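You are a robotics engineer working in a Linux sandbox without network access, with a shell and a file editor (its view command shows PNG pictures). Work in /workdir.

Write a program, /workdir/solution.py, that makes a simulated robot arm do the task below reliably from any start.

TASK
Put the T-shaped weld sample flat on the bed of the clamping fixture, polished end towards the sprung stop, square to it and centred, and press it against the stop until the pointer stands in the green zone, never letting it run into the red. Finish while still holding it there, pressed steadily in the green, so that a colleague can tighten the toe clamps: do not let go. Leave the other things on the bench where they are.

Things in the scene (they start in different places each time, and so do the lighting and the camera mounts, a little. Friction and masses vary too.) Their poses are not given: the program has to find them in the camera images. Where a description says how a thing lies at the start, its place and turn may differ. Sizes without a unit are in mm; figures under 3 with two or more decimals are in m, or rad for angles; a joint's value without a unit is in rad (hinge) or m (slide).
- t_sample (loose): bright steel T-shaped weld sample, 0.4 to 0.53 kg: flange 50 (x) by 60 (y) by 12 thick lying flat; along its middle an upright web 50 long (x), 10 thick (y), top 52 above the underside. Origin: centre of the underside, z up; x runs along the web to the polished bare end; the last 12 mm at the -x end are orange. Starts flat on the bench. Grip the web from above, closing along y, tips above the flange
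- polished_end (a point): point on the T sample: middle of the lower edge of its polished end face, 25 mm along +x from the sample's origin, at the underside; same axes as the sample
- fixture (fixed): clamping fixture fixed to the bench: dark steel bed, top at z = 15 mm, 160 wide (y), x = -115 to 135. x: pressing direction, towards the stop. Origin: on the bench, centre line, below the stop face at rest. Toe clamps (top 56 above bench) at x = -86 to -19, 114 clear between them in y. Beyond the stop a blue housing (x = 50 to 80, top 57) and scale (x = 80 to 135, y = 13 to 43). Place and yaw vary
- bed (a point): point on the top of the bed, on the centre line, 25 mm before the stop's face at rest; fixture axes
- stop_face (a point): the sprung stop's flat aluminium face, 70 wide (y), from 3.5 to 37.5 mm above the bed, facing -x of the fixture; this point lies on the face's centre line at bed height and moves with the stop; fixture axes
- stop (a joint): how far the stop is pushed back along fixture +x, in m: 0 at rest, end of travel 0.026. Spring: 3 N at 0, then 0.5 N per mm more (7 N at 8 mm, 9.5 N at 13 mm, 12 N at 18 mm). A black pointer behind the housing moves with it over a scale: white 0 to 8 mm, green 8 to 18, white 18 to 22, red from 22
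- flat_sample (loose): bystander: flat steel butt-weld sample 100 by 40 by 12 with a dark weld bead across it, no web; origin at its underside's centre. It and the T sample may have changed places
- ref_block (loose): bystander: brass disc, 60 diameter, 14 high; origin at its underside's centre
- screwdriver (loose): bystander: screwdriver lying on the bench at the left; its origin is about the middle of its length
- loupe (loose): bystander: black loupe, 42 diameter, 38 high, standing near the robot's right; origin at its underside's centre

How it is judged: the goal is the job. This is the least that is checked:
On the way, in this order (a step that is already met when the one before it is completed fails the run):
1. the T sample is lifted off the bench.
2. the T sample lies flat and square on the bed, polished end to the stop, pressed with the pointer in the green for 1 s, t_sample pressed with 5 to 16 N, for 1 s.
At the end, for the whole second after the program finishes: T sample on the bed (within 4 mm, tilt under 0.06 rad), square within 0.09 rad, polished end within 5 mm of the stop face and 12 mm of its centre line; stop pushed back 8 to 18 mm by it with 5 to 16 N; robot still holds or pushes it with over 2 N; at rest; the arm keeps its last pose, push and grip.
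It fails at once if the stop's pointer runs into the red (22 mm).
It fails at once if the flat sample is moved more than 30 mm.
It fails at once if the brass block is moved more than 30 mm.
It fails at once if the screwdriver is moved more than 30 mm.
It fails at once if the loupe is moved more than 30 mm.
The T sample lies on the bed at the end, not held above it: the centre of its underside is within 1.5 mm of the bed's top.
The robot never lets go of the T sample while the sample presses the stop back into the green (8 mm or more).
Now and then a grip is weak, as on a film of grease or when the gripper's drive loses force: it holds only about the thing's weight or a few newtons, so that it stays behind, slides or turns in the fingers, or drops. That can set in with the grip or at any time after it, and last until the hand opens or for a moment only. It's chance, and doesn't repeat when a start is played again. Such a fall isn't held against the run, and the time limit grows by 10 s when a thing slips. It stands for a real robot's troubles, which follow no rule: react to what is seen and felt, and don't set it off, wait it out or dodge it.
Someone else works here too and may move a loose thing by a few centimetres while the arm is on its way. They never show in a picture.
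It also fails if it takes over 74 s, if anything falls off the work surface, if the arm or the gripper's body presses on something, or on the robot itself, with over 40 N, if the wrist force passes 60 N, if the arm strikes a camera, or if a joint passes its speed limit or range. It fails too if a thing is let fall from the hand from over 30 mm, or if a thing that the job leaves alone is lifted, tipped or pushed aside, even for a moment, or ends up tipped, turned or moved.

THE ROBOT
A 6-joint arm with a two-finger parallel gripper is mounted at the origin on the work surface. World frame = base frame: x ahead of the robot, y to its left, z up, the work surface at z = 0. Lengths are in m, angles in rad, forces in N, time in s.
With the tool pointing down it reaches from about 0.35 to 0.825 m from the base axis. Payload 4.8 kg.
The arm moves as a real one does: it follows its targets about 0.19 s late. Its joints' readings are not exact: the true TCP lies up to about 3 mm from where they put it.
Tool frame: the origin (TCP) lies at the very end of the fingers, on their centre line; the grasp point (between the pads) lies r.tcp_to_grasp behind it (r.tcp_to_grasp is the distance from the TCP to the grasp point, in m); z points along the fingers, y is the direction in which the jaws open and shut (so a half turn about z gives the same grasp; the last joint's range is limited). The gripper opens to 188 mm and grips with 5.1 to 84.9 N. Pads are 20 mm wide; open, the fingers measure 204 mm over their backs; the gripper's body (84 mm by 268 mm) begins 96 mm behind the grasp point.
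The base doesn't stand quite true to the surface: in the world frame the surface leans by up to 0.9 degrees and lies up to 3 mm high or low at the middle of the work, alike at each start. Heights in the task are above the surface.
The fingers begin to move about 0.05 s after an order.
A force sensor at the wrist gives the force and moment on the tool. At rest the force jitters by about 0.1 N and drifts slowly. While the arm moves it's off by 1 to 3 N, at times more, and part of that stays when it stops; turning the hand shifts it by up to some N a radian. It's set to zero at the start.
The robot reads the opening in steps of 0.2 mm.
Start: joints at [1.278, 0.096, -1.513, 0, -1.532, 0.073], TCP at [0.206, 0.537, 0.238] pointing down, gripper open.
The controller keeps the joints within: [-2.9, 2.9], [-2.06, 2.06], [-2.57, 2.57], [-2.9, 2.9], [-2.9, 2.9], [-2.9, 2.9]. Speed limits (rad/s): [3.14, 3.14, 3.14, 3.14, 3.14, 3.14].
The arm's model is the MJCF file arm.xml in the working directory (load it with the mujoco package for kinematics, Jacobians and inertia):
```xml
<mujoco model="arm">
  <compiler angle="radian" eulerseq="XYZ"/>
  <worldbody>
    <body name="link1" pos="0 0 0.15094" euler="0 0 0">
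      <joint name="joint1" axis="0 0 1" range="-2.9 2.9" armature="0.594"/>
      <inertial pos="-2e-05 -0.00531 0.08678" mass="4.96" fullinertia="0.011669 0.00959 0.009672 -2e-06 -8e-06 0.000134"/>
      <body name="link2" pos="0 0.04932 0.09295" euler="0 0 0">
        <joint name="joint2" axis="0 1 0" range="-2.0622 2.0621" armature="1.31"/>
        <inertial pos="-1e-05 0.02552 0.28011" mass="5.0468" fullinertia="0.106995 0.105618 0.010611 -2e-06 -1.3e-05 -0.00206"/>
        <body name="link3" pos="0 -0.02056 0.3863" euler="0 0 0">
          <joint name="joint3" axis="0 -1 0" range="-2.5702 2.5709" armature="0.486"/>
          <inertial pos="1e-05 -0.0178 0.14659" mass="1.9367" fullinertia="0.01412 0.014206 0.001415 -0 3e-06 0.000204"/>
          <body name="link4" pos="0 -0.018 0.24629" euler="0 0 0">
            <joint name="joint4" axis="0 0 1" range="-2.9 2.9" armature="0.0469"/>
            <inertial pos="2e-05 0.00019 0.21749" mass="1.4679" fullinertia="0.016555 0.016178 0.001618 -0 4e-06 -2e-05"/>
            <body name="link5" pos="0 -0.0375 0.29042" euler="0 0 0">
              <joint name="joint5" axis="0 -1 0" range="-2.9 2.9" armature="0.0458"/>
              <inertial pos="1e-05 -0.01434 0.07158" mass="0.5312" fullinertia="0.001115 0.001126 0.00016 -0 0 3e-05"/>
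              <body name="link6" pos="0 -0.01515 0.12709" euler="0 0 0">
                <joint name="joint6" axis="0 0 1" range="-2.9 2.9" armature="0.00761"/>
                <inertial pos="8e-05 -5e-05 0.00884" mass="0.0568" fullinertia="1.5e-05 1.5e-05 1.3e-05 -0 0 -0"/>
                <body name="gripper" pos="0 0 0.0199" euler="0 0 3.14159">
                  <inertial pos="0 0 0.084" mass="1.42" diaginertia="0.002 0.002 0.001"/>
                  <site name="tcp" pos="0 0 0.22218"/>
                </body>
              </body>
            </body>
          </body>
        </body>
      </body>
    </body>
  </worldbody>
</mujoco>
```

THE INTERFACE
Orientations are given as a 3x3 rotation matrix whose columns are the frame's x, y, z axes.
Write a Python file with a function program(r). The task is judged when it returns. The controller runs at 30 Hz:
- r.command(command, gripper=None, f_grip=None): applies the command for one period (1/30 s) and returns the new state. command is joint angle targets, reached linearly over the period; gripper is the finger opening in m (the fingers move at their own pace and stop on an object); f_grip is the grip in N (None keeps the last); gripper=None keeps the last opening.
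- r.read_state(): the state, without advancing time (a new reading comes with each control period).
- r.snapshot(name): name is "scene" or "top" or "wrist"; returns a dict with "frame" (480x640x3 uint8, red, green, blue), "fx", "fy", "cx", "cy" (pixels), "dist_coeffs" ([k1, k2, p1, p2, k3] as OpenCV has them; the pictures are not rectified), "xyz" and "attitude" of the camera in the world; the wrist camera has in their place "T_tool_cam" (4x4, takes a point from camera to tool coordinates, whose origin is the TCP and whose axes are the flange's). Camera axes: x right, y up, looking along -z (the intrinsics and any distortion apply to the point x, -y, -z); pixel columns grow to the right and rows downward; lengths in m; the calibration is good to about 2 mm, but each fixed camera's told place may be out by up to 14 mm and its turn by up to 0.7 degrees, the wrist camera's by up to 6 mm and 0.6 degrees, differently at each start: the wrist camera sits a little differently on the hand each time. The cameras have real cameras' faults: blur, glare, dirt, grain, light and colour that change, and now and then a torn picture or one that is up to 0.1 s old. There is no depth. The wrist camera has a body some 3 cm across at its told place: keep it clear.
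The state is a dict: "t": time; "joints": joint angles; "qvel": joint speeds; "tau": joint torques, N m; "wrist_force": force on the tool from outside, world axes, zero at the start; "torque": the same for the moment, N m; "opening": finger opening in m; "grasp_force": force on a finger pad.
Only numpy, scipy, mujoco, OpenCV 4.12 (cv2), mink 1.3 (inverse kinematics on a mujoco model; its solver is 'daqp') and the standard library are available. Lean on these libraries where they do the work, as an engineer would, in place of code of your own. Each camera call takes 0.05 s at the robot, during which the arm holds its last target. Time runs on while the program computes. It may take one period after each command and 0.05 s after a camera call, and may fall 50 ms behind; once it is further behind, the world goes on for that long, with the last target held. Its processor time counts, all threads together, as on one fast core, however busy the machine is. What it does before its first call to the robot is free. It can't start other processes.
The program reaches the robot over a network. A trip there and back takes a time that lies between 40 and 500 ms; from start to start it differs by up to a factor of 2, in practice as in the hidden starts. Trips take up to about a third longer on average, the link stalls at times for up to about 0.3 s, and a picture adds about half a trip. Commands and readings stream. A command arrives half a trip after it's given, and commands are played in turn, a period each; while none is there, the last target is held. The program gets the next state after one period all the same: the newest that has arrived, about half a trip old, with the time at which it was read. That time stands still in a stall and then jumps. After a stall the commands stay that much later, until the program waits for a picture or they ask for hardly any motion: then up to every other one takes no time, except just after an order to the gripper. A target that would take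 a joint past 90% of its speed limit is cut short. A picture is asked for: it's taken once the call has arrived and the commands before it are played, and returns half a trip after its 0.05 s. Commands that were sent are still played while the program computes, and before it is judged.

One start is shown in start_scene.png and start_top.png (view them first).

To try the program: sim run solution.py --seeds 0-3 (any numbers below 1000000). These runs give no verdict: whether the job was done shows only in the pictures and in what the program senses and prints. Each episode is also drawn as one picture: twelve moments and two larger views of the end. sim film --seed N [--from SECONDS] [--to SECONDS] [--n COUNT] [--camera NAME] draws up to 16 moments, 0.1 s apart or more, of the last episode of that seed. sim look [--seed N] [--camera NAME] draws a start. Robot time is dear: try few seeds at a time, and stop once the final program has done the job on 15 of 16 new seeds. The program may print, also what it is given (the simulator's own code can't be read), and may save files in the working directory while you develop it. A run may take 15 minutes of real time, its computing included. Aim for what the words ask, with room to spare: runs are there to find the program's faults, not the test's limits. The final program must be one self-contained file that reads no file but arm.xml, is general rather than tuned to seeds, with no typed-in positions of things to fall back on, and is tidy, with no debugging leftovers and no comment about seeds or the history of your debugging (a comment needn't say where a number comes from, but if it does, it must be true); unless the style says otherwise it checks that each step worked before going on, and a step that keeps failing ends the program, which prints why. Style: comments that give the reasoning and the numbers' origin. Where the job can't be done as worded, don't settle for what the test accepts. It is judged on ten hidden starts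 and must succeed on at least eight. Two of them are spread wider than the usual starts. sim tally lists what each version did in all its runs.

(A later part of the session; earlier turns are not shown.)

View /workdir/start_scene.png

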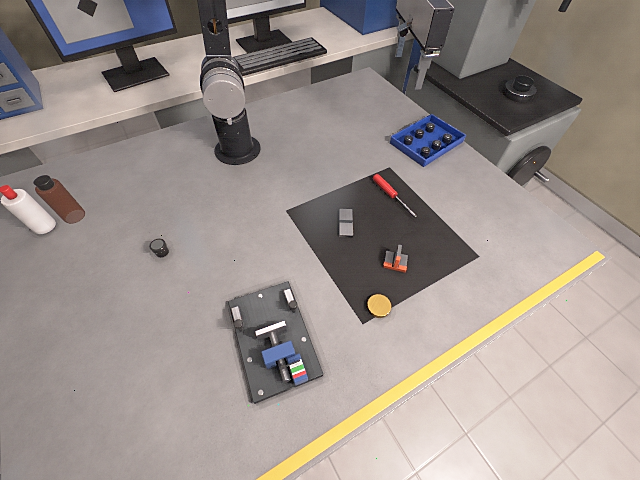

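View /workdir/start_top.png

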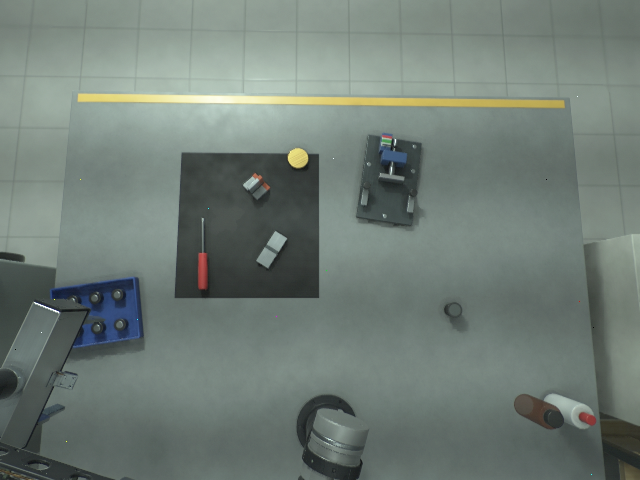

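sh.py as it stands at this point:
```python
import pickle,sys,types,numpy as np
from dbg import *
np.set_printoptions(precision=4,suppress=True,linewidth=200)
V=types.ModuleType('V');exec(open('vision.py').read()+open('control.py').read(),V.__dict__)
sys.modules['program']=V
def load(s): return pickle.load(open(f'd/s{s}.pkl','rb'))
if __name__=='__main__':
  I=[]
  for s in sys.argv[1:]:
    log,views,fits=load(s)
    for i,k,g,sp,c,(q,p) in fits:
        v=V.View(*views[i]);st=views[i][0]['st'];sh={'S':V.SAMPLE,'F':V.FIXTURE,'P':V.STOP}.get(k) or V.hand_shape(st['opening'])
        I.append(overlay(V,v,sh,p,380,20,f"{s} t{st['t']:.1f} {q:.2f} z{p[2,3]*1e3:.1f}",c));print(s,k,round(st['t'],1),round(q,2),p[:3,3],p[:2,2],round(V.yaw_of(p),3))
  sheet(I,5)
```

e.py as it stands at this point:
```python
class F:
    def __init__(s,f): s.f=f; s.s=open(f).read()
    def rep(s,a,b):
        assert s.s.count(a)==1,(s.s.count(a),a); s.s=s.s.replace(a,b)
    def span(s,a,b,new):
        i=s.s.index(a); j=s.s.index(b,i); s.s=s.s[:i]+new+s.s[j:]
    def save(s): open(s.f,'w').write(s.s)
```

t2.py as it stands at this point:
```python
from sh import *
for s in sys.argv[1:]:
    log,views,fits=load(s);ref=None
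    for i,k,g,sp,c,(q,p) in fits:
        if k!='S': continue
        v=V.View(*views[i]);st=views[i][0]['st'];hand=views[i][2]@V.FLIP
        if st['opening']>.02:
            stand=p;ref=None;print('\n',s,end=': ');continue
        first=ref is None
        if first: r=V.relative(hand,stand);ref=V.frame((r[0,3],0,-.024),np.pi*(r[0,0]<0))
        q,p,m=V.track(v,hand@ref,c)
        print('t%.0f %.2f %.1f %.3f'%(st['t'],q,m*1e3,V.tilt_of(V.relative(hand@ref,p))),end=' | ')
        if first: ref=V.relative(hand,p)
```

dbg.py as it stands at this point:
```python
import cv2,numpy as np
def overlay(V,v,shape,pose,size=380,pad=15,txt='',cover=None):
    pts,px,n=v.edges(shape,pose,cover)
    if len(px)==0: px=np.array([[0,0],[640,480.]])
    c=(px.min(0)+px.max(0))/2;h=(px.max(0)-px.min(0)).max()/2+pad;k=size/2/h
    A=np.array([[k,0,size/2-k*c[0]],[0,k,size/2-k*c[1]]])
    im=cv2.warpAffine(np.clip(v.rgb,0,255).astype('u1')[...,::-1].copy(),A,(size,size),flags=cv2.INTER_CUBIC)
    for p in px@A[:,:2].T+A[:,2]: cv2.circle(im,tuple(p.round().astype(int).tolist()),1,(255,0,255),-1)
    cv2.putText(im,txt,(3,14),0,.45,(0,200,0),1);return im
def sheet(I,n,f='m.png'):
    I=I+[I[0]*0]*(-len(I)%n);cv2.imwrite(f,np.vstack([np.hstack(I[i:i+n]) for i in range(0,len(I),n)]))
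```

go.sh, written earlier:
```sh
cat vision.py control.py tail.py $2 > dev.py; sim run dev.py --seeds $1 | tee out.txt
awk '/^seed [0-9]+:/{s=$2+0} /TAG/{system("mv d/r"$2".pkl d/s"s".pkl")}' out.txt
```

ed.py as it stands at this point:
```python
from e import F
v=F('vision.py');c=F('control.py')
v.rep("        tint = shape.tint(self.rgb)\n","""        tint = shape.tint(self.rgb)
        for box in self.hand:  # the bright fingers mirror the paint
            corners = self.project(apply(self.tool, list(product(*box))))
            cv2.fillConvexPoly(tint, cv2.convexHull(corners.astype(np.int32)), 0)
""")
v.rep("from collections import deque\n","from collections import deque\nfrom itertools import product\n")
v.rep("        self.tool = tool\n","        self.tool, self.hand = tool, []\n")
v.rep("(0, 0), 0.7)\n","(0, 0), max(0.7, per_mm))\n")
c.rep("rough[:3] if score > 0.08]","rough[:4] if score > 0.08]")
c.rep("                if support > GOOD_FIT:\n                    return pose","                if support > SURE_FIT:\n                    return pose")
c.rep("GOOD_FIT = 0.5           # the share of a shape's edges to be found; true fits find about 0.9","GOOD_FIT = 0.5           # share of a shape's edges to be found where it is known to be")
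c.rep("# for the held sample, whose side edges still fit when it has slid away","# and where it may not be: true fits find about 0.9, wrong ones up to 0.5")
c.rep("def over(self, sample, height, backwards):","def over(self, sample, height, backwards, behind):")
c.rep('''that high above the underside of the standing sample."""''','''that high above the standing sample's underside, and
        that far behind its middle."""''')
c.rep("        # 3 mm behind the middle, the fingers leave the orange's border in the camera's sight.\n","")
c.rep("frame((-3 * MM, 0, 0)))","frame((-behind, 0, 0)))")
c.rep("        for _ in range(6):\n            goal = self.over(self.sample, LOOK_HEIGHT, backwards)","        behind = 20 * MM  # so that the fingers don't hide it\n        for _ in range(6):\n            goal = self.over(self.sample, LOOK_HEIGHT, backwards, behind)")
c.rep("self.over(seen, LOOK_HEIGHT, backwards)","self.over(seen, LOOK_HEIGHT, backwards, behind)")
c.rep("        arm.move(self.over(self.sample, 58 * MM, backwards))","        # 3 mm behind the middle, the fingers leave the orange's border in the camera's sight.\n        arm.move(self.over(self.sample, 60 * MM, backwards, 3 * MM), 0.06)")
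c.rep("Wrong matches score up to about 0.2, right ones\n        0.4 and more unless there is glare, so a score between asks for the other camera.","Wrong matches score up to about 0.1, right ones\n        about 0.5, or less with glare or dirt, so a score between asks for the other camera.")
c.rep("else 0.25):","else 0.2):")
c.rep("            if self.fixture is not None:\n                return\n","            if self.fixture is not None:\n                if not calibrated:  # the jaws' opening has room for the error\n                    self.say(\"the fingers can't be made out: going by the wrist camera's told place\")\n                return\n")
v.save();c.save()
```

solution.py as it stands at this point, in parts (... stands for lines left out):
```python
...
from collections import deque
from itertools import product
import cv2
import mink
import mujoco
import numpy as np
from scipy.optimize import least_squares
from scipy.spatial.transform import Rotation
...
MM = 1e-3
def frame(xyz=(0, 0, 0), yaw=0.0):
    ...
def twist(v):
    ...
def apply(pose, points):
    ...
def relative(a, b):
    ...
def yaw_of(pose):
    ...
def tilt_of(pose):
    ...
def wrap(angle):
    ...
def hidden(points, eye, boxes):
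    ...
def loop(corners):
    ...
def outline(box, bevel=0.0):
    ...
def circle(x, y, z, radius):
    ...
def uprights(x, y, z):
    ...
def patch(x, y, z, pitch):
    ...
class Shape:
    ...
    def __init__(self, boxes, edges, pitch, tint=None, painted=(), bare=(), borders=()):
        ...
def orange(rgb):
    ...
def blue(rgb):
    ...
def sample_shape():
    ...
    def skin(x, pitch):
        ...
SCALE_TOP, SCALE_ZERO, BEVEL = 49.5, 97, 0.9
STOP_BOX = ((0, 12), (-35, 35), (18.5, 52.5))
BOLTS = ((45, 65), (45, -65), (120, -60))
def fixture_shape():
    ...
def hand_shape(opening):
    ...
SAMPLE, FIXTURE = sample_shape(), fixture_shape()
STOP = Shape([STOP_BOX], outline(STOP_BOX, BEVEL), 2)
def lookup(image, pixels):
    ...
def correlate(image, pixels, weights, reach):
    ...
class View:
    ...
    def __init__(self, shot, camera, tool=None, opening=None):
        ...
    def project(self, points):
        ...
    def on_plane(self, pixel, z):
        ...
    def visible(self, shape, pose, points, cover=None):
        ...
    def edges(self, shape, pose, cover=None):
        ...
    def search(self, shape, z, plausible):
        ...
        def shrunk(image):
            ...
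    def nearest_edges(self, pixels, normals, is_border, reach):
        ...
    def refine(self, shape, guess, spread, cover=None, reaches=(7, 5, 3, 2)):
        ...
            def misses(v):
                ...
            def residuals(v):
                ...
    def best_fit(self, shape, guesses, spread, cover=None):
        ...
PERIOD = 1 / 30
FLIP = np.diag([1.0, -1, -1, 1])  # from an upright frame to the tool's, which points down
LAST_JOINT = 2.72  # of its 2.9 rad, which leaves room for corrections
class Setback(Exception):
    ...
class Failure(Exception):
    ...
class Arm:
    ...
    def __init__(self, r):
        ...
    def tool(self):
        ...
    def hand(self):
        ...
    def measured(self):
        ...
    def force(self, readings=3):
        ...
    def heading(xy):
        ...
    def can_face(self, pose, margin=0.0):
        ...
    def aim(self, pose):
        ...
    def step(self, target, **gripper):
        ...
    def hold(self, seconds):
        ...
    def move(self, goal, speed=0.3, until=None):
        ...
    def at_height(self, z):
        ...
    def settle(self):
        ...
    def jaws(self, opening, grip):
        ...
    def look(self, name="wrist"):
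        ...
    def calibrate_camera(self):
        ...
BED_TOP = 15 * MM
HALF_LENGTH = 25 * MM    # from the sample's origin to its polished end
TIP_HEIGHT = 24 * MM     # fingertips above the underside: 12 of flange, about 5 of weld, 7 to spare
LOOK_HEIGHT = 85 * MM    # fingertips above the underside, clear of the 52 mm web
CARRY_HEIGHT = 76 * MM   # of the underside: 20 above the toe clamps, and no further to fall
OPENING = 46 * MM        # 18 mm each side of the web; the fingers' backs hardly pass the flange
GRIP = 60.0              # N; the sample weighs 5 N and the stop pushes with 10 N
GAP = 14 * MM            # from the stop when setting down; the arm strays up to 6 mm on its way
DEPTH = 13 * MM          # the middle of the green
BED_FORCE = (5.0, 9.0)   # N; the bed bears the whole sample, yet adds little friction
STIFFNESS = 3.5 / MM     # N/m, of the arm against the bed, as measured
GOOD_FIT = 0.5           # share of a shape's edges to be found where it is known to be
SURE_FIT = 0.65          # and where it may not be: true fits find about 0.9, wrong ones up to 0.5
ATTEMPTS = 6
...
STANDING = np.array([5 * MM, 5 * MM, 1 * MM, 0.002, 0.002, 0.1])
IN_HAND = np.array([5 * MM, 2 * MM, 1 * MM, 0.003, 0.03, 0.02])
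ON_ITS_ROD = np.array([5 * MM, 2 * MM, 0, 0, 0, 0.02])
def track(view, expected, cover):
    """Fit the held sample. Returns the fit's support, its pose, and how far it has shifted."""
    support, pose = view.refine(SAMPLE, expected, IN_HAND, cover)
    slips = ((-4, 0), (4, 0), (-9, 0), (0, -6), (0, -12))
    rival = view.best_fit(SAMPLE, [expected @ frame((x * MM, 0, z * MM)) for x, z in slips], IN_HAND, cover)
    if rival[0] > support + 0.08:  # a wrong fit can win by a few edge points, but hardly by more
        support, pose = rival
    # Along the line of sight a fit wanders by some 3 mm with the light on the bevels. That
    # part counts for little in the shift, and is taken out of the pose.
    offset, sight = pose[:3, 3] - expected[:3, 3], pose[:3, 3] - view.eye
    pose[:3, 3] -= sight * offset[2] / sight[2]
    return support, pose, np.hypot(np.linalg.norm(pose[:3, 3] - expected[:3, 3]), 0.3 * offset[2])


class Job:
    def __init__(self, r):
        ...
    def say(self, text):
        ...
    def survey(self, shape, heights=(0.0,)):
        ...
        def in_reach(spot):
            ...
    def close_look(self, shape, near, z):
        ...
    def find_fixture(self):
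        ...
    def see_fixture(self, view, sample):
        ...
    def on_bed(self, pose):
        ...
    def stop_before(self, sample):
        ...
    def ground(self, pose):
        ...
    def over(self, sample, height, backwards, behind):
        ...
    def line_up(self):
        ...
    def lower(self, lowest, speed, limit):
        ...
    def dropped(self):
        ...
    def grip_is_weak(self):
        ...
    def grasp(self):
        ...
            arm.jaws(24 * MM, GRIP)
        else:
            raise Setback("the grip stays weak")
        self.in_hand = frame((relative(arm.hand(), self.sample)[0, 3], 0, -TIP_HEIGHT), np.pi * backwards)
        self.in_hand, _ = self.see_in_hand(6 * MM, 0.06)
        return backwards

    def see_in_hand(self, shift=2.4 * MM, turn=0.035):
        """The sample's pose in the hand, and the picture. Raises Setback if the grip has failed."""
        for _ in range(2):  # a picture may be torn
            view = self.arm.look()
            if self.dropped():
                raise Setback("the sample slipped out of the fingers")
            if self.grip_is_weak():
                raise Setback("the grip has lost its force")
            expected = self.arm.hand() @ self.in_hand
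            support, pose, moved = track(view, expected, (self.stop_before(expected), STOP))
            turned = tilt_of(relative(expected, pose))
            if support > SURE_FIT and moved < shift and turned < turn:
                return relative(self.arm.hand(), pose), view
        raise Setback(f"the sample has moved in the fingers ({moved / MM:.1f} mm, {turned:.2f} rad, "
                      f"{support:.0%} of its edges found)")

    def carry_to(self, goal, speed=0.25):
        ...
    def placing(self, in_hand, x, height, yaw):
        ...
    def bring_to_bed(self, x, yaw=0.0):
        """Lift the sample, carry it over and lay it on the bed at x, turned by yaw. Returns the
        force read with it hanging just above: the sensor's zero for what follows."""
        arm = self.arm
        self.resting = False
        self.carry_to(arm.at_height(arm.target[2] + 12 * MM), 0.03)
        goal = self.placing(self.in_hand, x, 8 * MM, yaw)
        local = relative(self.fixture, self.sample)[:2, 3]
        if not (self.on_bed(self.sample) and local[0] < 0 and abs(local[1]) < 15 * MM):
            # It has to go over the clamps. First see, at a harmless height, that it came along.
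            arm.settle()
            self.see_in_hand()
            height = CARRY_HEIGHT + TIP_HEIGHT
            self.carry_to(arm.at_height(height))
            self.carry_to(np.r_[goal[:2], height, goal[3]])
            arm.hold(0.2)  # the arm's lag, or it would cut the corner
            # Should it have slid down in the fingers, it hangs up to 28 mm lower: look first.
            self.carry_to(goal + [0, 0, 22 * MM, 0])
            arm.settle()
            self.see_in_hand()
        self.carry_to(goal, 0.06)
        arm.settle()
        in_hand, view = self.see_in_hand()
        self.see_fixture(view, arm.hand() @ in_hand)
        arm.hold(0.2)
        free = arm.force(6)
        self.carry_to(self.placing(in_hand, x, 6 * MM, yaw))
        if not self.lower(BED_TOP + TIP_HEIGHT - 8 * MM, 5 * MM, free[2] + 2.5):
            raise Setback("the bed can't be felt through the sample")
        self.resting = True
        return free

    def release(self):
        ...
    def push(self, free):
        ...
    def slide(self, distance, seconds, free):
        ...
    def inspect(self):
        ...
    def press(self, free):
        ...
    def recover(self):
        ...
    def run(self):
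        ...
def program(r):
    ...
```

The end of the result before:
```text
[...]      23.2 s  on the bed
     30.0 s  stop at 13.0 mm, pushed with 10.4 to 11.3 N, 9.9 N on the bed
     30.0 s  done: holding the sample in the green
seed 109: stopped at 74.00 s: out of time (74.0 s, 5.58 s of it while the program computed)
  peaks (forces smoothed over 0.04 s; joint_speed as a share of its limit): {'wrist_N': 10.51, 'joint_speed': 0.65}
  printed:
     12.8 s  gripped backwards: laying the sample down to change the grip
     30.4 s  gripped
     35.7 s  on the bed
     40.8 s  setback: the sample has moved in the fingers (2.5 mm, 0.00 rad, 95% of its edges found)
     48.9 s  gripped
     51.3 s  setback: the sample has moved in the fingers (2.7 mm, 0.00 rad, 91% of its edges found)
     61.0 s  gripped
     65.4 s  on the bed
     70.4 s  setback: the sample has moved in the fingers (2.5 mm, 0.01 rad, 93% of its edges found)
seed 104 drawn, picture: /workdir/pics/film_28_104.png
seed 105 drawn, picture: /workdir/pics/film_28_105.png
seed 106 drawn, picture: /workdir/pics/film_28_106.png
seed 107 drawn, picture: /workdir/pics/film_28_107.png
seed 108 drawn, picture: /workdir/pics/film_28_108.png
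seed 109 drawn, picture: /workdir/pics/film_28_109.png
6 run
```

```bash
cd /workdir; bash go.sh 109 | grep -v 'DBG fix'; cat > t6.py <<'E'
from sh import *
I=[]
for s in sys.argv[1:]:
    log,views,fits=load(s)
    for i,k,g,sp,c,(q,p) in fits:
        if k=='H': print('H',q,p[:3,3])
        if k=='F': print('F',q,p[:3,3])
        if k!='S': continue
        v=V.View(*views[i]);st=views[i][0]['st'];hand=views[i][2]@V.FLIP
        if st['opening']>.02: print('stand',p[:3,3]);continue
        e=g[0]@V.frame((.004,0,0));q0,p0=v.refine(V.SAMPLE,e,sp,c)
        f=lambda p:(V.relative(hand,p)[:3,3]*1e3).round(1)
        print('%.1f'%st['t'],f(e),'%.2f'%q0,f(p0),'%.2f'%q,f(p));I.append(overlay(V,v,V.SAMPLE,p0,470,20,'%.1f'%st['t'],c))
sheet(I,4)
E
python t6.py 109
```

View /workdir/m.png

```text
seed 109: ran (45.81 s, 4.08 s of it while the program computed)
  peaks (forces smoothed over 0.04 s; joint_speed as a share of its limit): {'wrist_N': 11.19, 'joint_speed': 0.65}
  printed:
     12.8 s  DBG hand 0.95 1.6 0.005
     12.8 s  gripped backwards: laying the sample down to change the grip
     14.4 s  DBG hand 0.98 0.8 0.011
     18.2 s  DBG hand 0.93 1.2 0.016
     19.5 s  DBG hand 0.93 1.0 0.013
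     21.9 s  DBG touch [ 0.6051 -0.206   0.0387  1.4709]
     30.4 s  DBG hand 0.85 2.1 0.015
     30.4 s  gripped
     33.3 s  DBG hand 0.89 0.8 0.008
     35.6 s  DBG touch [ 0.6182 -0.2038  0.0391 -0.1015]
     35.6 s  on the bed
     40.2 s  DBG hand 0.91 1.5 0.015
     40.2 s  DBG end 0.91 [11.3 -2.1 20.8] yaw -0.000 tilt [0.007 0.003] stop 10.9
     42.2 s  DBG hand 0.94 2.0 0.008
     42.2 s  DBG end 0.93 [13.5 -2.2 21. ] yaw -0.015 tilt [-0.003 -0.002] stop 11.7
     44.0 s  DBG hand 0.90 1.6 0.017
     44.0 s  DBG end 0.91 [12.9 -2.1 20.8] yaw 0.001 tilt [0.004 0.003] stop 12.5
     44.3 s  stop at 12.7 mm, pushed with 10.2 to 11.1 N, 8.6 N on the bed
     44.3 s  done: holding the sample in the green
    TAG 309773
seed 109 drawn, picture: /workdir/pics/film_29_109.png
1 run
H 0.7987368719064096 [ 0.0034  0.0043 -0.0065]
F 0.942656738461571 [ 0.6594 -0.2106 -0.0056]
stand [ 0.5641  0.0707 -0.001 ]
12.8 [  2.5   0.  -24. ] 0.95 [  2.5  -1.5 -25.8] 0.95 [  2.5  -1.5 -25.7]
14.4 [  3.   -1.5 -24. ] 0.98 [  3.   -1.6 -25.9] 0.95 [  2.7  -1.5 -25.4]
18.2 [  3.   -1.5 -24. ] 0.93 [  2.9  -1.1 -26.8] 0.91 [  2.3  -1.1 -26.7]
19.5 [  3.   -1.5 -24. ] 0.93 [  2.9  -1.1 -26.4] 0.93 [  2.4  -1.1 -27.2]
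stand [ 0.6037 -0.204   0.0128]
30.4 [  2.9   0.  -24. ] 0.85 [  3.   -1.5 -27.3] 0.87 [  3.1  -1.5 -29.1]
33.3 [  4.   -1.4 -24. ] 0.89 [  3.2  -1.9 -24.7] 0.94 [  2.3  -1.4 -30.6]
40.2 [  4.   -1.4 -24. ] 0.91 [  1.9  -1.6 -26.9] 0.95 [  2.1  -1.3 -30.6]
42.2 [  4.   -1.4 -24. ] 0.86 [  1.8  -1.8 -26.5] 0.94 [  4.1  -1.2 -24. ]
44.0 [  4.   -1.4 -24. ] 0.90 [  1.8  -1.6 -26.9] 0.95 [  2.1  -1.3 -30.6]
```

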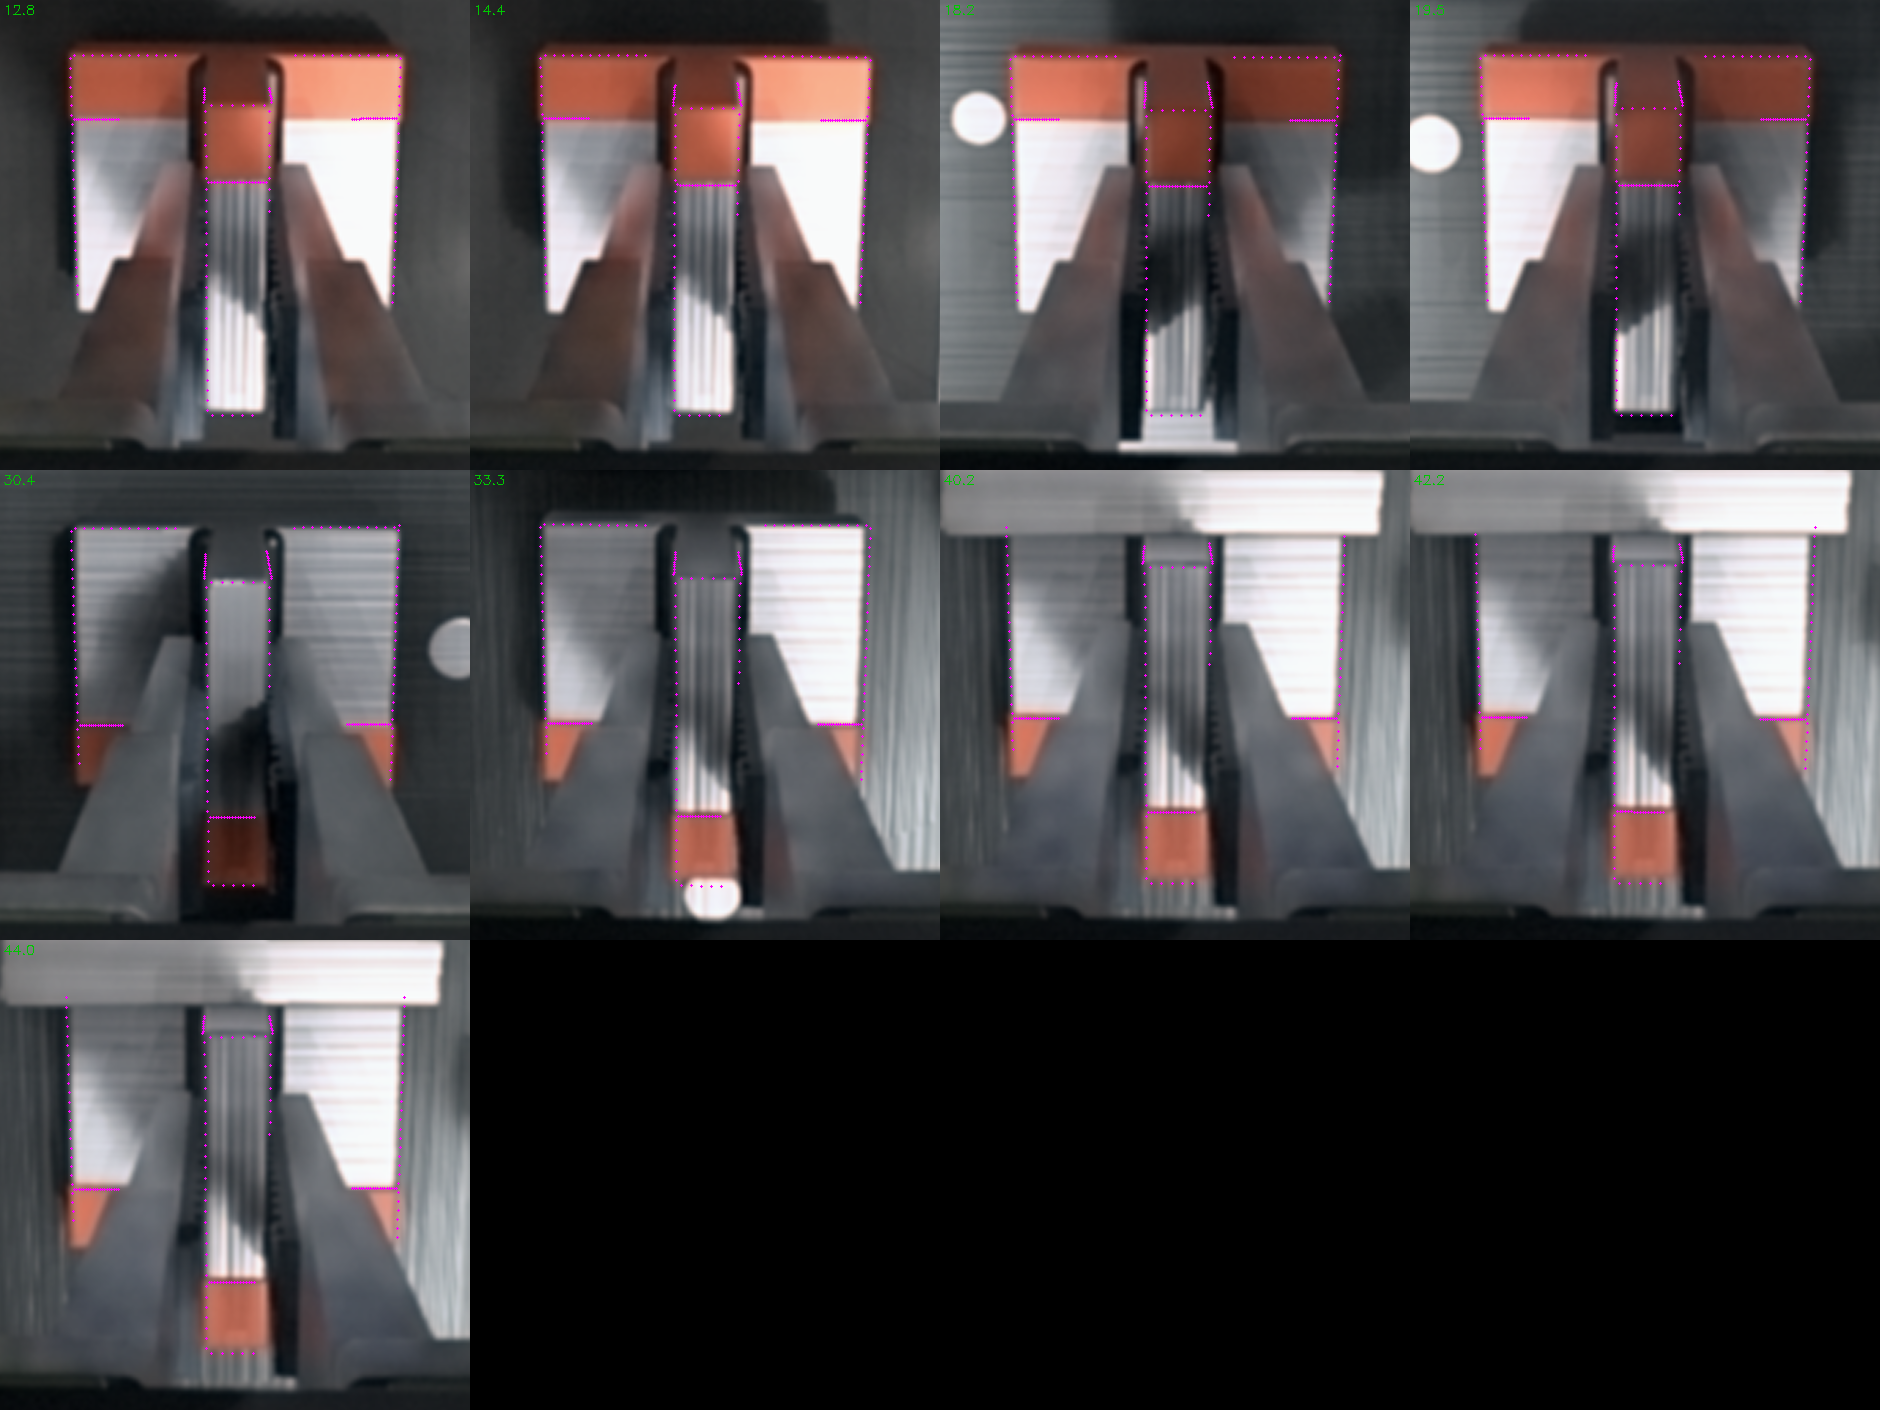

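```bash
cd /workdir; cat > ed.py <<'E'
from e import F
c=F('control.py')
c.span("    # Along the line of sight","class Job",'''    # Along the line of sight a fit can be 6 mm out, from the light on the bevels and the
    # camera's mount, so that part is taken out. A slip downwards still shows: the camera
    # looks from the side, and sees it as a shift of about 0.3 of its size.
    sight = pose[:3, 3] - view.eye
    pose[:3, 3] -= sight * (pose[2, 3] - expected[2, 3]) / sight[2]
    return support, pose, np.linalg.norm(pose[:3, 3] - expected[:3, 3])


''')
c.rep("shift=2.4 * MM, turn=0.035","shift=3 * MM, turn=0.04")
c.rep('''Raises Setback if the grip has failed."""''','''Raises Setback if the grip has failed.
        The limits are about twice what the fit scatters by in a sound grip."""''')
c.rep("arm.target[2] + 12 * MM), 0.03","arm.target[2] + 16 * MM), 0.03")
c.rep("            self.see_in_hand()\n            height","            self.see_in_hand(2 * MM)  # the light is as at the grip, so the fit scatters less\n            height")
c.save()
E
python ed.py; cat > t2.py <<'E'
from sh import *
for s in sys.argv[1:]:
    log,views,fits=load(s);ref=None;print('\n',s,end=': ')
    for i,k,g,sp,c,(q,p) in fits:
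        if k!='S': continue
        v=V.View(*views[i]);st=views[i][0]['st'];hand=views[i][2]@V.FLIP
        if st['opening']>.02:
            stand=p;ref=None;continue
        first=ref is None
        if first: r=V.relative(hand,stand);ref=V.frame((r[0,3],0,-.024),np.pi*(r[0,0]<0))
        q,p,m=V.track(v,hand@ref,c)
        if first: ref=V.relative(hand,p);print('##',end=' ')
        else: print('%.1f %.3f'%(m*1e3,V.tilt_of(V.relative(hand@ref,p))),end=' | ')
E
python t2.py $(seq 0 13) 109;echo; cat vision.py control.py | grep -v DBG > solution.py; python -m pyflakes solution.py; sed -n '1,12p;/^# -* the arm/,/^# -* the job/p' solution.py | head -70; sim run solution.py --seeds 200-205
```

```text

 0: ## 0.3 0.008 | 0.1 0.016 | 0.2 0.011 | 0.1 0.013 | 0.1 0.012 | 0.2 0.012 | 
 1: ## 0.1 0.005 | 0.2 0.004 | 0.2 0.001 | 0.1 0.009 | 0.2 0.012 | 0.1 0.010 | 
 2: ## 0.1 0.008 | 0.2 0.004 | 0.1 0.003 | 0.0 0.003 | 0.1 0.001 | 0.1 0.002 | 
 3: ## 0.1 0.002 | 0.2 0.005 | 0.1 0.004 | ## 0.0 0.011 | 0.5 0.006 | 0.5 0.006 | 0.4 0.007 | ## 0.1 0.001 | 0.0 0.001 | 0.0 0.001 | 
 4: ## 0.0 0.001 | 0.2 0.010 | 0.2 0.011 | 0.2 0.013 | 0.1 0.012 | 
 5: ## 0.0 0.002 | 0.2 0.014 | 0.2 0.014 | 0.1 0.009 | 0.2 0.013 | 
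 6: ## 0.1 0.002 | 0.6 0.011 | 0.4 0.006 | 0.6 0.012 | 0.6 0.010 | 
 7: ## 0.1 0.004 | 0.8 0.008 | 0.9 0.007 | ## 1.3 0.015 | 0.9 0.007 | 1.0 0.008 | 
 8: ## 0.1 0.001 | 0.3 0.005 | 0.2 0.003 | ## 0.2 0.002 | 0.4 0.004 | 0.4 0.004 | 0.5 0.006 | 
 9: ## 0.0 0.001 | 0.0 0.007 | 0.0 0.007 | 0.3 0.015 | 0.2 0.004 | 
 10: ## 0.0 0.001 | 0.1 0.010 | 0.1 0.006 | 0.2 0.009 | 0.2 0.007 | 
 11: ## 0.1 0.003 | 0.3 0.006 | 0.2 0.004 | ## 0.4 0.009 | 0.8 0.020 | 0.8 0.021 | 
 12: ## 0.1 0.002 | ## 0.0 0.002 | 0.4 0.014 | 0.2 0.008 | 0.3 0.008 | 0.9 0.012 | 0.2 0.001 | 
 13: ## 0.0 0.001 | 0.3 0.023 | 0.2 0.020 | 10.4 0.008 | 1.7 0.019 | ## 0.1 0.002 | 0.1 0.004 | 0.0 0.003 | 
 109: ## 0.5 0.011 | 0.8 0.016 | 0.7 0.013 | ## 0.8 0.009 | 1.2 0.015 | 0.2 0.008 | 1.3 0.017 | 
"""Put the T sample on the fixture's bed and hold it pressed against the stop, in the green.

The fixed cameras only tell where to look. Whatever must be exact is measured by fitting
edge models to wrist pictures. Sample and fixture are measured in the same picture, so the
errors of the camera's mount and of the joints cancel. The bed is found by touch, and the
push is checked three ways: by where the stop is seen, by where the sample is seen, and by
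the force. (The pointer itself is at the very rim of the wrist picture, so it isn't used.)

Lengths are in m, except in the shape tables, which are in mm as in the task.
"""
from collections import deque
from itertools import product
# ---------------------------------------------------------------- the arm

PERIOD = 1 / 30
FLIP = np.diag([1.0, -1, -1, 1])  # from an upright frame to the tool's, which points down
LAST_JOINT = 2.72  # of its 2.9 rad, which leaves room for corrections


class Setback(Exception):
    """A step went wrong in a way that a fresh grip may mend."""


class Failure(Exception):
    """The job can't go on."""


class Arm:
    """Moves the tool, always pointing down, to targets (x, y, z, yaw)."""

    def __init__(self, r):
        model = mujoco.MjModel.from_xml_path("arm.xml")
        self.solver, self.reader = mink.Configuration(model), mink.Configuration(model)
        self.task = mink.FrameTask("tcp", "site", position_cost=1.0, orientation_cost=0.5)
        self.limits = [mink.ConfigurationLimit(model)]
        self.r = r
        self.state = r.read_state()
        self.solver.update(self.state["joints"])
        self.target = self.measured()
        self.forces = deque([self.state["wrist_force"]], maxlen=30)
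        self.mount_error = np.eye(4)
        self.lean = np.zeros(3)  # rotation vector that makes up for the wrist's give under load

    def tool(self):
        self.reader.update(self.state["joints"])
        return self.reader.get_transform_frame_to_world("tcp", "site").as_matrix()

    def hand(self):
        """The tool's frame turned upright, so that its axes are a held sample's."""
        return self.tool() @ FLIP

    def measured(self):
        tool = self.tool()
        return np.r_[tool[:3, 3], yaw_of(tool)]

    def force(self, readings=3):
        return np.mean(list(self.forces)[-readings:], axis=0)

    @staticmethod
    def heading(xy):
        """The tool's yaw at xy with the last joint at 0. The arm's plane lies 42 mm to the
        side of its base axis (arm.xml)."""
        return np.arctan2(xy[1], xy[0]) + np.arcsin(0.042 / np.hypot(xy[0], xy[1]))

    def can_face(self, pose, margin=0.0):
        return abs(wrap(yaw_of(pose) - self.heading(pose[:2, 3]))) < LAST_JOINT - margin

    def aim(self, pose):
        """The target for an upright hand pose, its yaw unwrapped into the last joint's range."""
        heading = self.heading(pose[:2, 3])
seed 200: ran (31.1 s, 3.53 s of it while the program computed)
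  peaks (forces smoothed over 0.04 s; joint_speed as a share of its limit): {'wrist_N': 13.13, 'joint_speed': 0.64}
  printed:
     13.2 s  gripped
     22.8 s  on the bed
     29.6 s  stop at 12.2 mm, pushed with 10.3 to 11.6 N, 11.9 N on the bed
     29.6 s  done: holding the sample in the green
seed 201: ran (44.24 s, 3.79 s of it while the program computed)
  peaks (forces smoothed over 0.04 s; joint_speed as a share of its limit): {'wrist_N': 11.58, 'joint_speed': 0.64}
  printed:
     13.9 s  gripped
     20.4 s  setback: the sample has moved in the fingers (0.7 mm, 0.05 rad, 96% of its edges found)
     30.8 s  gripped
     35.9 s  on the bed
     42.7 s  stop at 13.0 mm, pushed with 9.5 to 10.2 N, 4.9 N on the bed
     42.7 s  done: holding the sample in the green
seed 202: ran (31.81 s, 4.24 s of it while the program computed)
  peaks (forces smoothed over 0.04 s; joint_speed as a share of its limit): {'wrist_N': 10.92, 'joint_speed': 0.42}
  printed:
     13.7 s  gripped
     23.8 s  on the bed
     30.4 s  stop at 13.5 mm, pushed with 9.3 to 10.5 N, 5.2 N on the bed
     30.4 s  done: holding the sample in the green
seed 203: ran (40.87 s, 3.64 s of it while the program computed)
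  peaks (forces smoothed over 0.04 s; joint_speed as a share of its limit): {'wrist_N': 13.05, 'joint_speed': 0.33}; upsets: ['t_sample was moved 23 mm at 8.3 s']
  printed:
     14.4 s  setback: the grip has lost its force
     21.7 s  gripped
     32.3 s  on the bed
     39.3 s  stop at 13.5 mm, pushed with 10.6 to 11.8 N, 11.2 N on the bed
     39.3 s  done: holding the sample in the green
seed 204: ran (31.48 s, 3.62 s of it while the program computed)
  peaks (forces smoothed over 0.04 s; joint_speed as a share of its limit): {'wrist_N': 11.92, 'joint_speed': 0.31}
  printed:
     13.4 s  gripped
     23.1 s  on the bed
     29.9 s  stop at 13.6 mm, pushed with 10.1 to 11.3 N, 4.7 N on the bed
     29.9 s  done: holding the sample in the green
seed 205: ran (35.06 s, 4.15 s of it while the program computed)
  peaks (forces smoothed over 0.04 s; joint_speed as a share of its limit): {'wrist_N': 12.67, 'joint_speed': 0.33}; upsets: ['t_sample was moved 21 mm at 3.6 s']
  printed:
     15.6 s  gripped
     24.9 s  on the bed
     33.6 s  stop at 12.0 mm, pushed with 11.1 to 11.9 N, 11.8 N on the bed
     33.6 s  done: holding the sample in the green
seed 200 drawn, picture: /workdir/pics/film_35_200.png
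seed 201 drawn, picture: /workdir/pics/film_35_201.png
seed 202 drawn, picture: /workdir/pics/film_35_202.png
seed 203 drawn, picture: /workdir/pics/film_35_203.png
seed 204 drawn, picture: /workdir/pics/film_35_204.png
seed 205 drawn, picture: /workdir/pics/film_35_205.png
6 run
```

```bash
cd /workdir; sim run solution.py --seeds 206-210 | grep -v drawn; sim run solution.py --seeds 211-215 | grep -v drawn; python -c "
import cv2,glob,numpy as np
from dbg import sheet
I=[]
for s in range(200,216):
    im=cv2.imread(glob.glob(f'pics/film_*_{s}.png')[0])[675:1045,110:490];im=cv2.resize(im,(475,462),interpolation=cv2.INTER_CUBIC);cv2.putText(im,str(s),(400,25),0,.8,(0,255,255),2);I.append(im)
sheet(I,4)"
```

View /workdir/m.png

```text
seed 206: ran (33.74 s, 3.88 s of it while the program computed)
  peaks (forces smoothed over 0.04 s; joint_speed as a share of its limit): {'wrist_N': 11.58, 'joint_speed': 0.56}; upsets: ['t_sample was moved 22 mm at 8.6 s']
  printed:
     14.7 s  gripped
     25.4 s  on the bed
     32.2 s  stop at 13.5 mm, pushed with 9.2 to 10.5 N, 4.3 N on the bed
     32.2 s  done: holding the sample in the green
seed 207: ran (30.16 s, 3.01 s of it while the program computed)
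  peaks (forces smoothed over 0.04 s; joint_speed as a share of its limit): {'wrist_N': 11.37, 'joint_speed': 0.55}; upsets: ['t_sample was moved 16 mm at 3.5 s']
  printed:
     12.5 s  gripped
     21.9 s  on the bed
     28.6 s  stop at 11.7 mm, pushed with 9.2 to 9.8 N, 4.3 N on the bed
     28.6 s  done: holding the sample in the green
seed 208: ran (36.88 s, 3.73 s of it while the program computed)
  peaks (forces smoothed over 0.04 s; joint_speed as a share of its limit): {'wrist_N': 11.31, 'joint_speed': 0.54}
  printed:
     12.9 s  setback: the grip has lost its force
     19.3 s  gripped
     28.9 s  on the bed
     35.4 s  stop at 13.1 mm, pushed with 10.5 to 11.2 N, 7.8 N on the bed
     35.4 s  done: holding the sample in the green
seed 209: ran (35.03 s, 3.96 s of it while the program computed)
  peaks (forces smoothed over 0.04 s; joint_speed as a share of its limit): {'wrist_N': 14.14, 'joint_speed': 0.53}
  printed:
     13.6 s  gripped
     22.9 s  on the bed
     33.6 s  stop at 12.0 mm, pushed with 11.2 to 11.6 N, 9.6 N on the bed
     33.6 s  done: holding the sample in the green
seed 210: ran (33.64 s, 3.36 s of it while the program computed)
  peaks (forces smoothed over 0.04 s; joint_speed as a share of its limit): {'wrist_N': 11.68, 'joint_speed': 0.66}; upsets: ['t_sample was moved 23 mm at 8.4 s']
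  printed:
     14.2 s  gripped
     25.3 s  on the bed
     32.1 s  stop at 12.6 mm, pushed with 9.9 to 10.7 N, 5.1 N on the bed
     32.1 s  done: holding the sample in the green
5 run
seed 211: ran (50.37 s, 5.07 s of it while the program computed)
  peaks (forces smoothed over 0.04 s; joint_speed as a share of its limit): {'wrist_N': 13.39, 'joint_speed': 0.65}; upsets: ['t_sample was moved 22 mm at 4.2 s']
  printed:
     16.3 s  gripped backwards: laying the sample down to change the grip
     35.9 s  gripped
     41.8 s  on the bed
     48.8 s  stop at 13.1 mm, pushed with 11.0 to 12.4 N, 11.6 N on the bed
     48.8 s  done: holding the sample in the green
seed 212: ran (32.98 s, 3.48 s of it while the program computed)
  peaks (forces smoothed over 0.04 s; joint_speed as a share of its limit): {'wrist_N': 11.03, 'joint_speed': 0.36}
  printed:
     14.2 s  gripped
     24.6 s  on the bed
     31.4 s  stop at 13.4 mm, pushed with 9.7 to 10.5 N, 5.0 N on the bed
     31.4 s  done: holding the sample in the green
seed 213: ran (52.27 s, 4.69 s of it while the program computed)
  peaks (forces smoothed over 0.04 s; joint_speed as a share of its limit): {'wrist_N': 12.96, 'joint_speed': 0.35}
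  printed:
     12.7 s  gripped
     19.1 s  setback: the sample has moved in the fingers (0.2 mm, 0.08 rad, 95% of its edges found)
     28.9 s  setback: the grip has lost its force
     35.2 s  gripped
     40.1 s  on the bed
     50.8 s  stop at 12.2 mm, pushed with 11.3 to 11.7 N, 7.4 N on the bed
     50.8 s  done: holding the sample in the green
seed 214: ran (35.79 s, 3.35 s of it while the program computed)
  peaks (forces smoothed over 0.04 s; joint_speed as a share of its limit): {'wrist_N': 10.69, 'joint_speed': 0.38}; upsets: ['t_sample was moved 24 mm at 8.4 s']
  printed:
     14.4 s  gripped
     25.4 s  on the bed
     34.2 s  stop at 13.1 mm, pushed with 9.9 to 10.4 N, 5.7 N on the bed
     34.2 s  done: holding the sample in the green
seed 215: ran (32.65 s, 3.31 s of it while the program computed)
  peaks (forces smoothed over 0.04 s; joint_speed as a share of its limit): {'wrist_N': 12.43, 'joint_speed': 0.33}; upsets: ['t_sample was moved 25 mm at 3.1 s']
  printed:
     14.1 s  gripped
     24.4 s  on the bed
     31.1 s  stop at 12.9 mm, pushed with 10.1 to 10.9 N, 10.6 N on the bed
     31.1 s  done: holding the sample in the green
5 run
```

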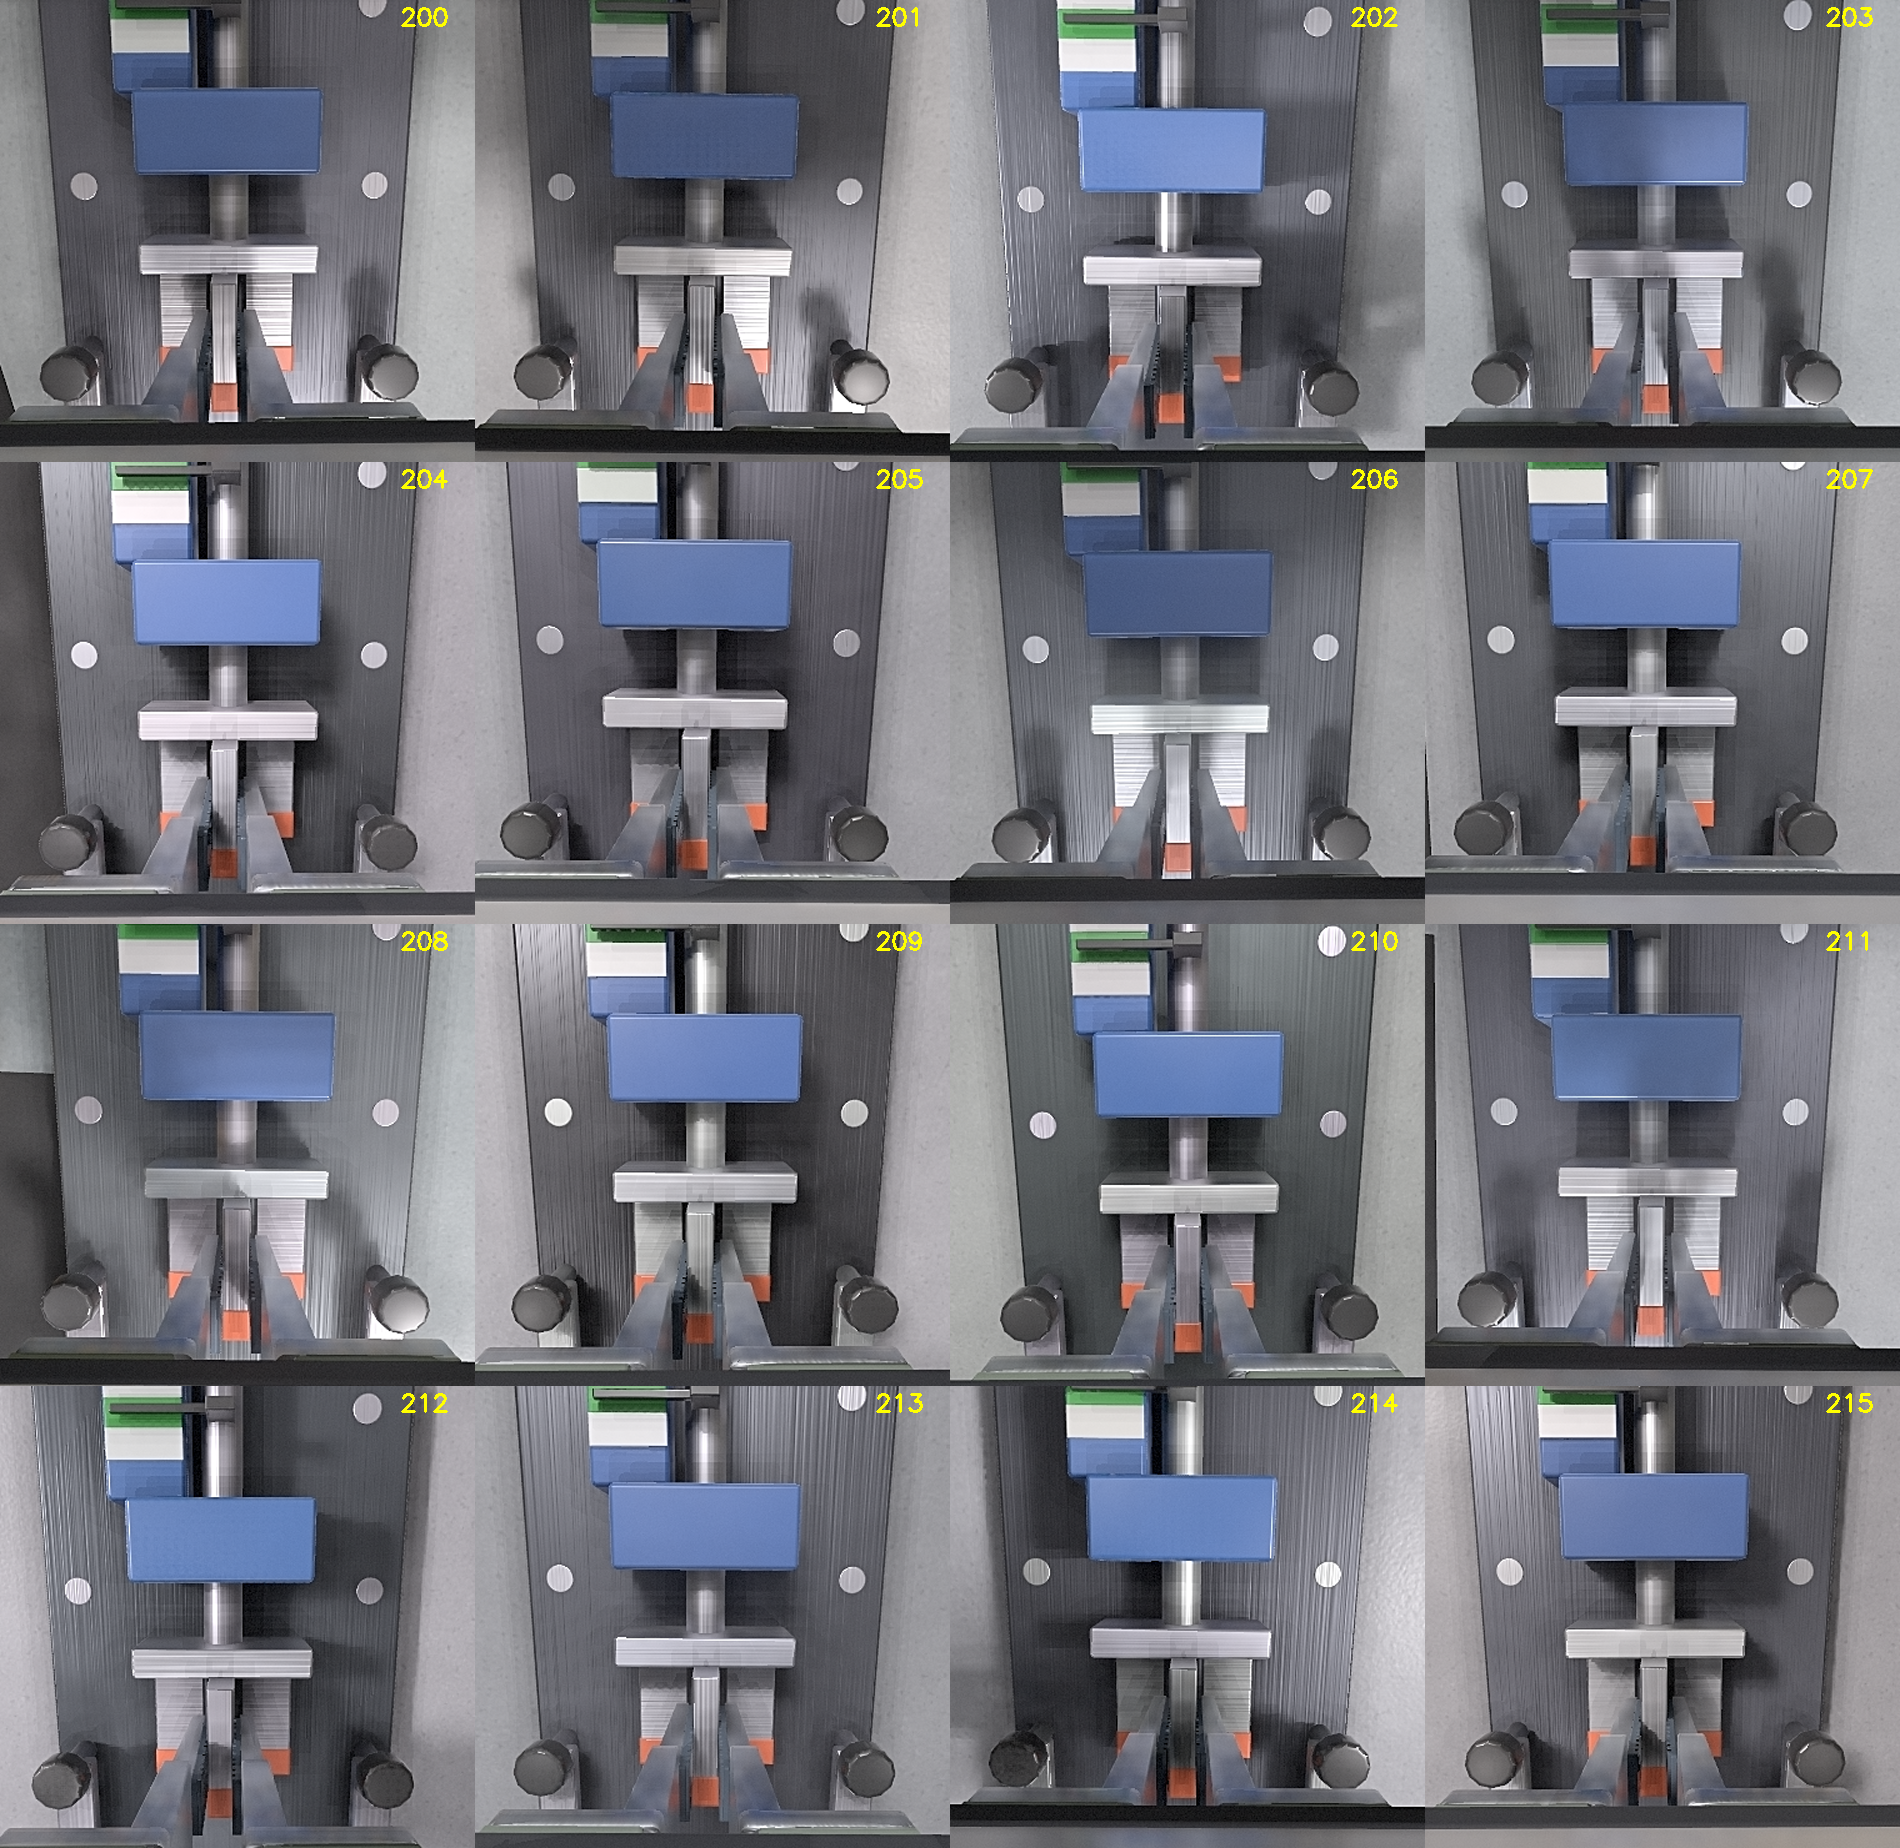

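```bash
cd /workdir; grep -n -i -E 'dbg|seed|pickle|open\(|imwrite' solution.py; wc -l solution.py; sim tally; mkdir -p scratch; for f in *.py; do [ $f = solution.py ] || mv $f scratch/; done; mv d tops go.sh m.png m2.png o out.txt scratch/; ls
```

```text
880 solution.py
version 1, probe.py: 1 runs, on seeds 0; peak wrist force 2 N, highest fall 0 mm, largest shift of a thing to be left alone 0 mm
version 2, probe.py: 1 runs, on seeds 0; peak wrist force 3 N, highest fall 0 mm, largest shift of a thing to be left alone 0 mm
version 3, dev.py: 1 runs, on seeds 0; peak wrist force 50 N, highest fall 0 mm, largest shift of a thing to be left alone 0 mm
version 4, dev.py: 3 runs, on seeds 0-2; peak wrist force 16 N, highest fall 0 mm, largest shift of a thing to be left alone 0 mm
version 5, dev.py: 5 runs, on seeds 3-7; peak wrist force 12 N, highest fall 0 mm, largest shift of a thing to be left alone 0 mm
version 6, dev.py: 5 runs, on seeds 4,8-11; peak wrist force 14 N, highest fall 0 mm, largest shift of a thing to be left alone 0 mm
version 7, dev.py: 1 runs, on seeds 12; peak wrist force 12 N, highest fall 46 mm, largest shift of a thing to be left alone 0 mm
version 8, dev.py: 1 runs, on seeds 13; peak wrist force 11 N, highest fall 0 mm, largest shift of a thing to be left alone 0 mm
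version 9, solution.py: 10 runs, on seeds 100-109; peak wrist force 12 N, highest fall 0 mm, largest shift of a thing to be left alone 1 mm
version 10, dev.py: 1 runs, on seeds 109; peak wrist force 11 N, highest fall 0 mm, largest shift of a thing to be left alone 0 mm
version 11, solution.py as it stands: 16 runs, on seeds 200-215; peak wrist force 14 N, highest fall 0 mm, largest shift of a thing to be left alone 0 mm
arm.xml
pics
scratch
solution.py
start_scene.png
start_top.png
```

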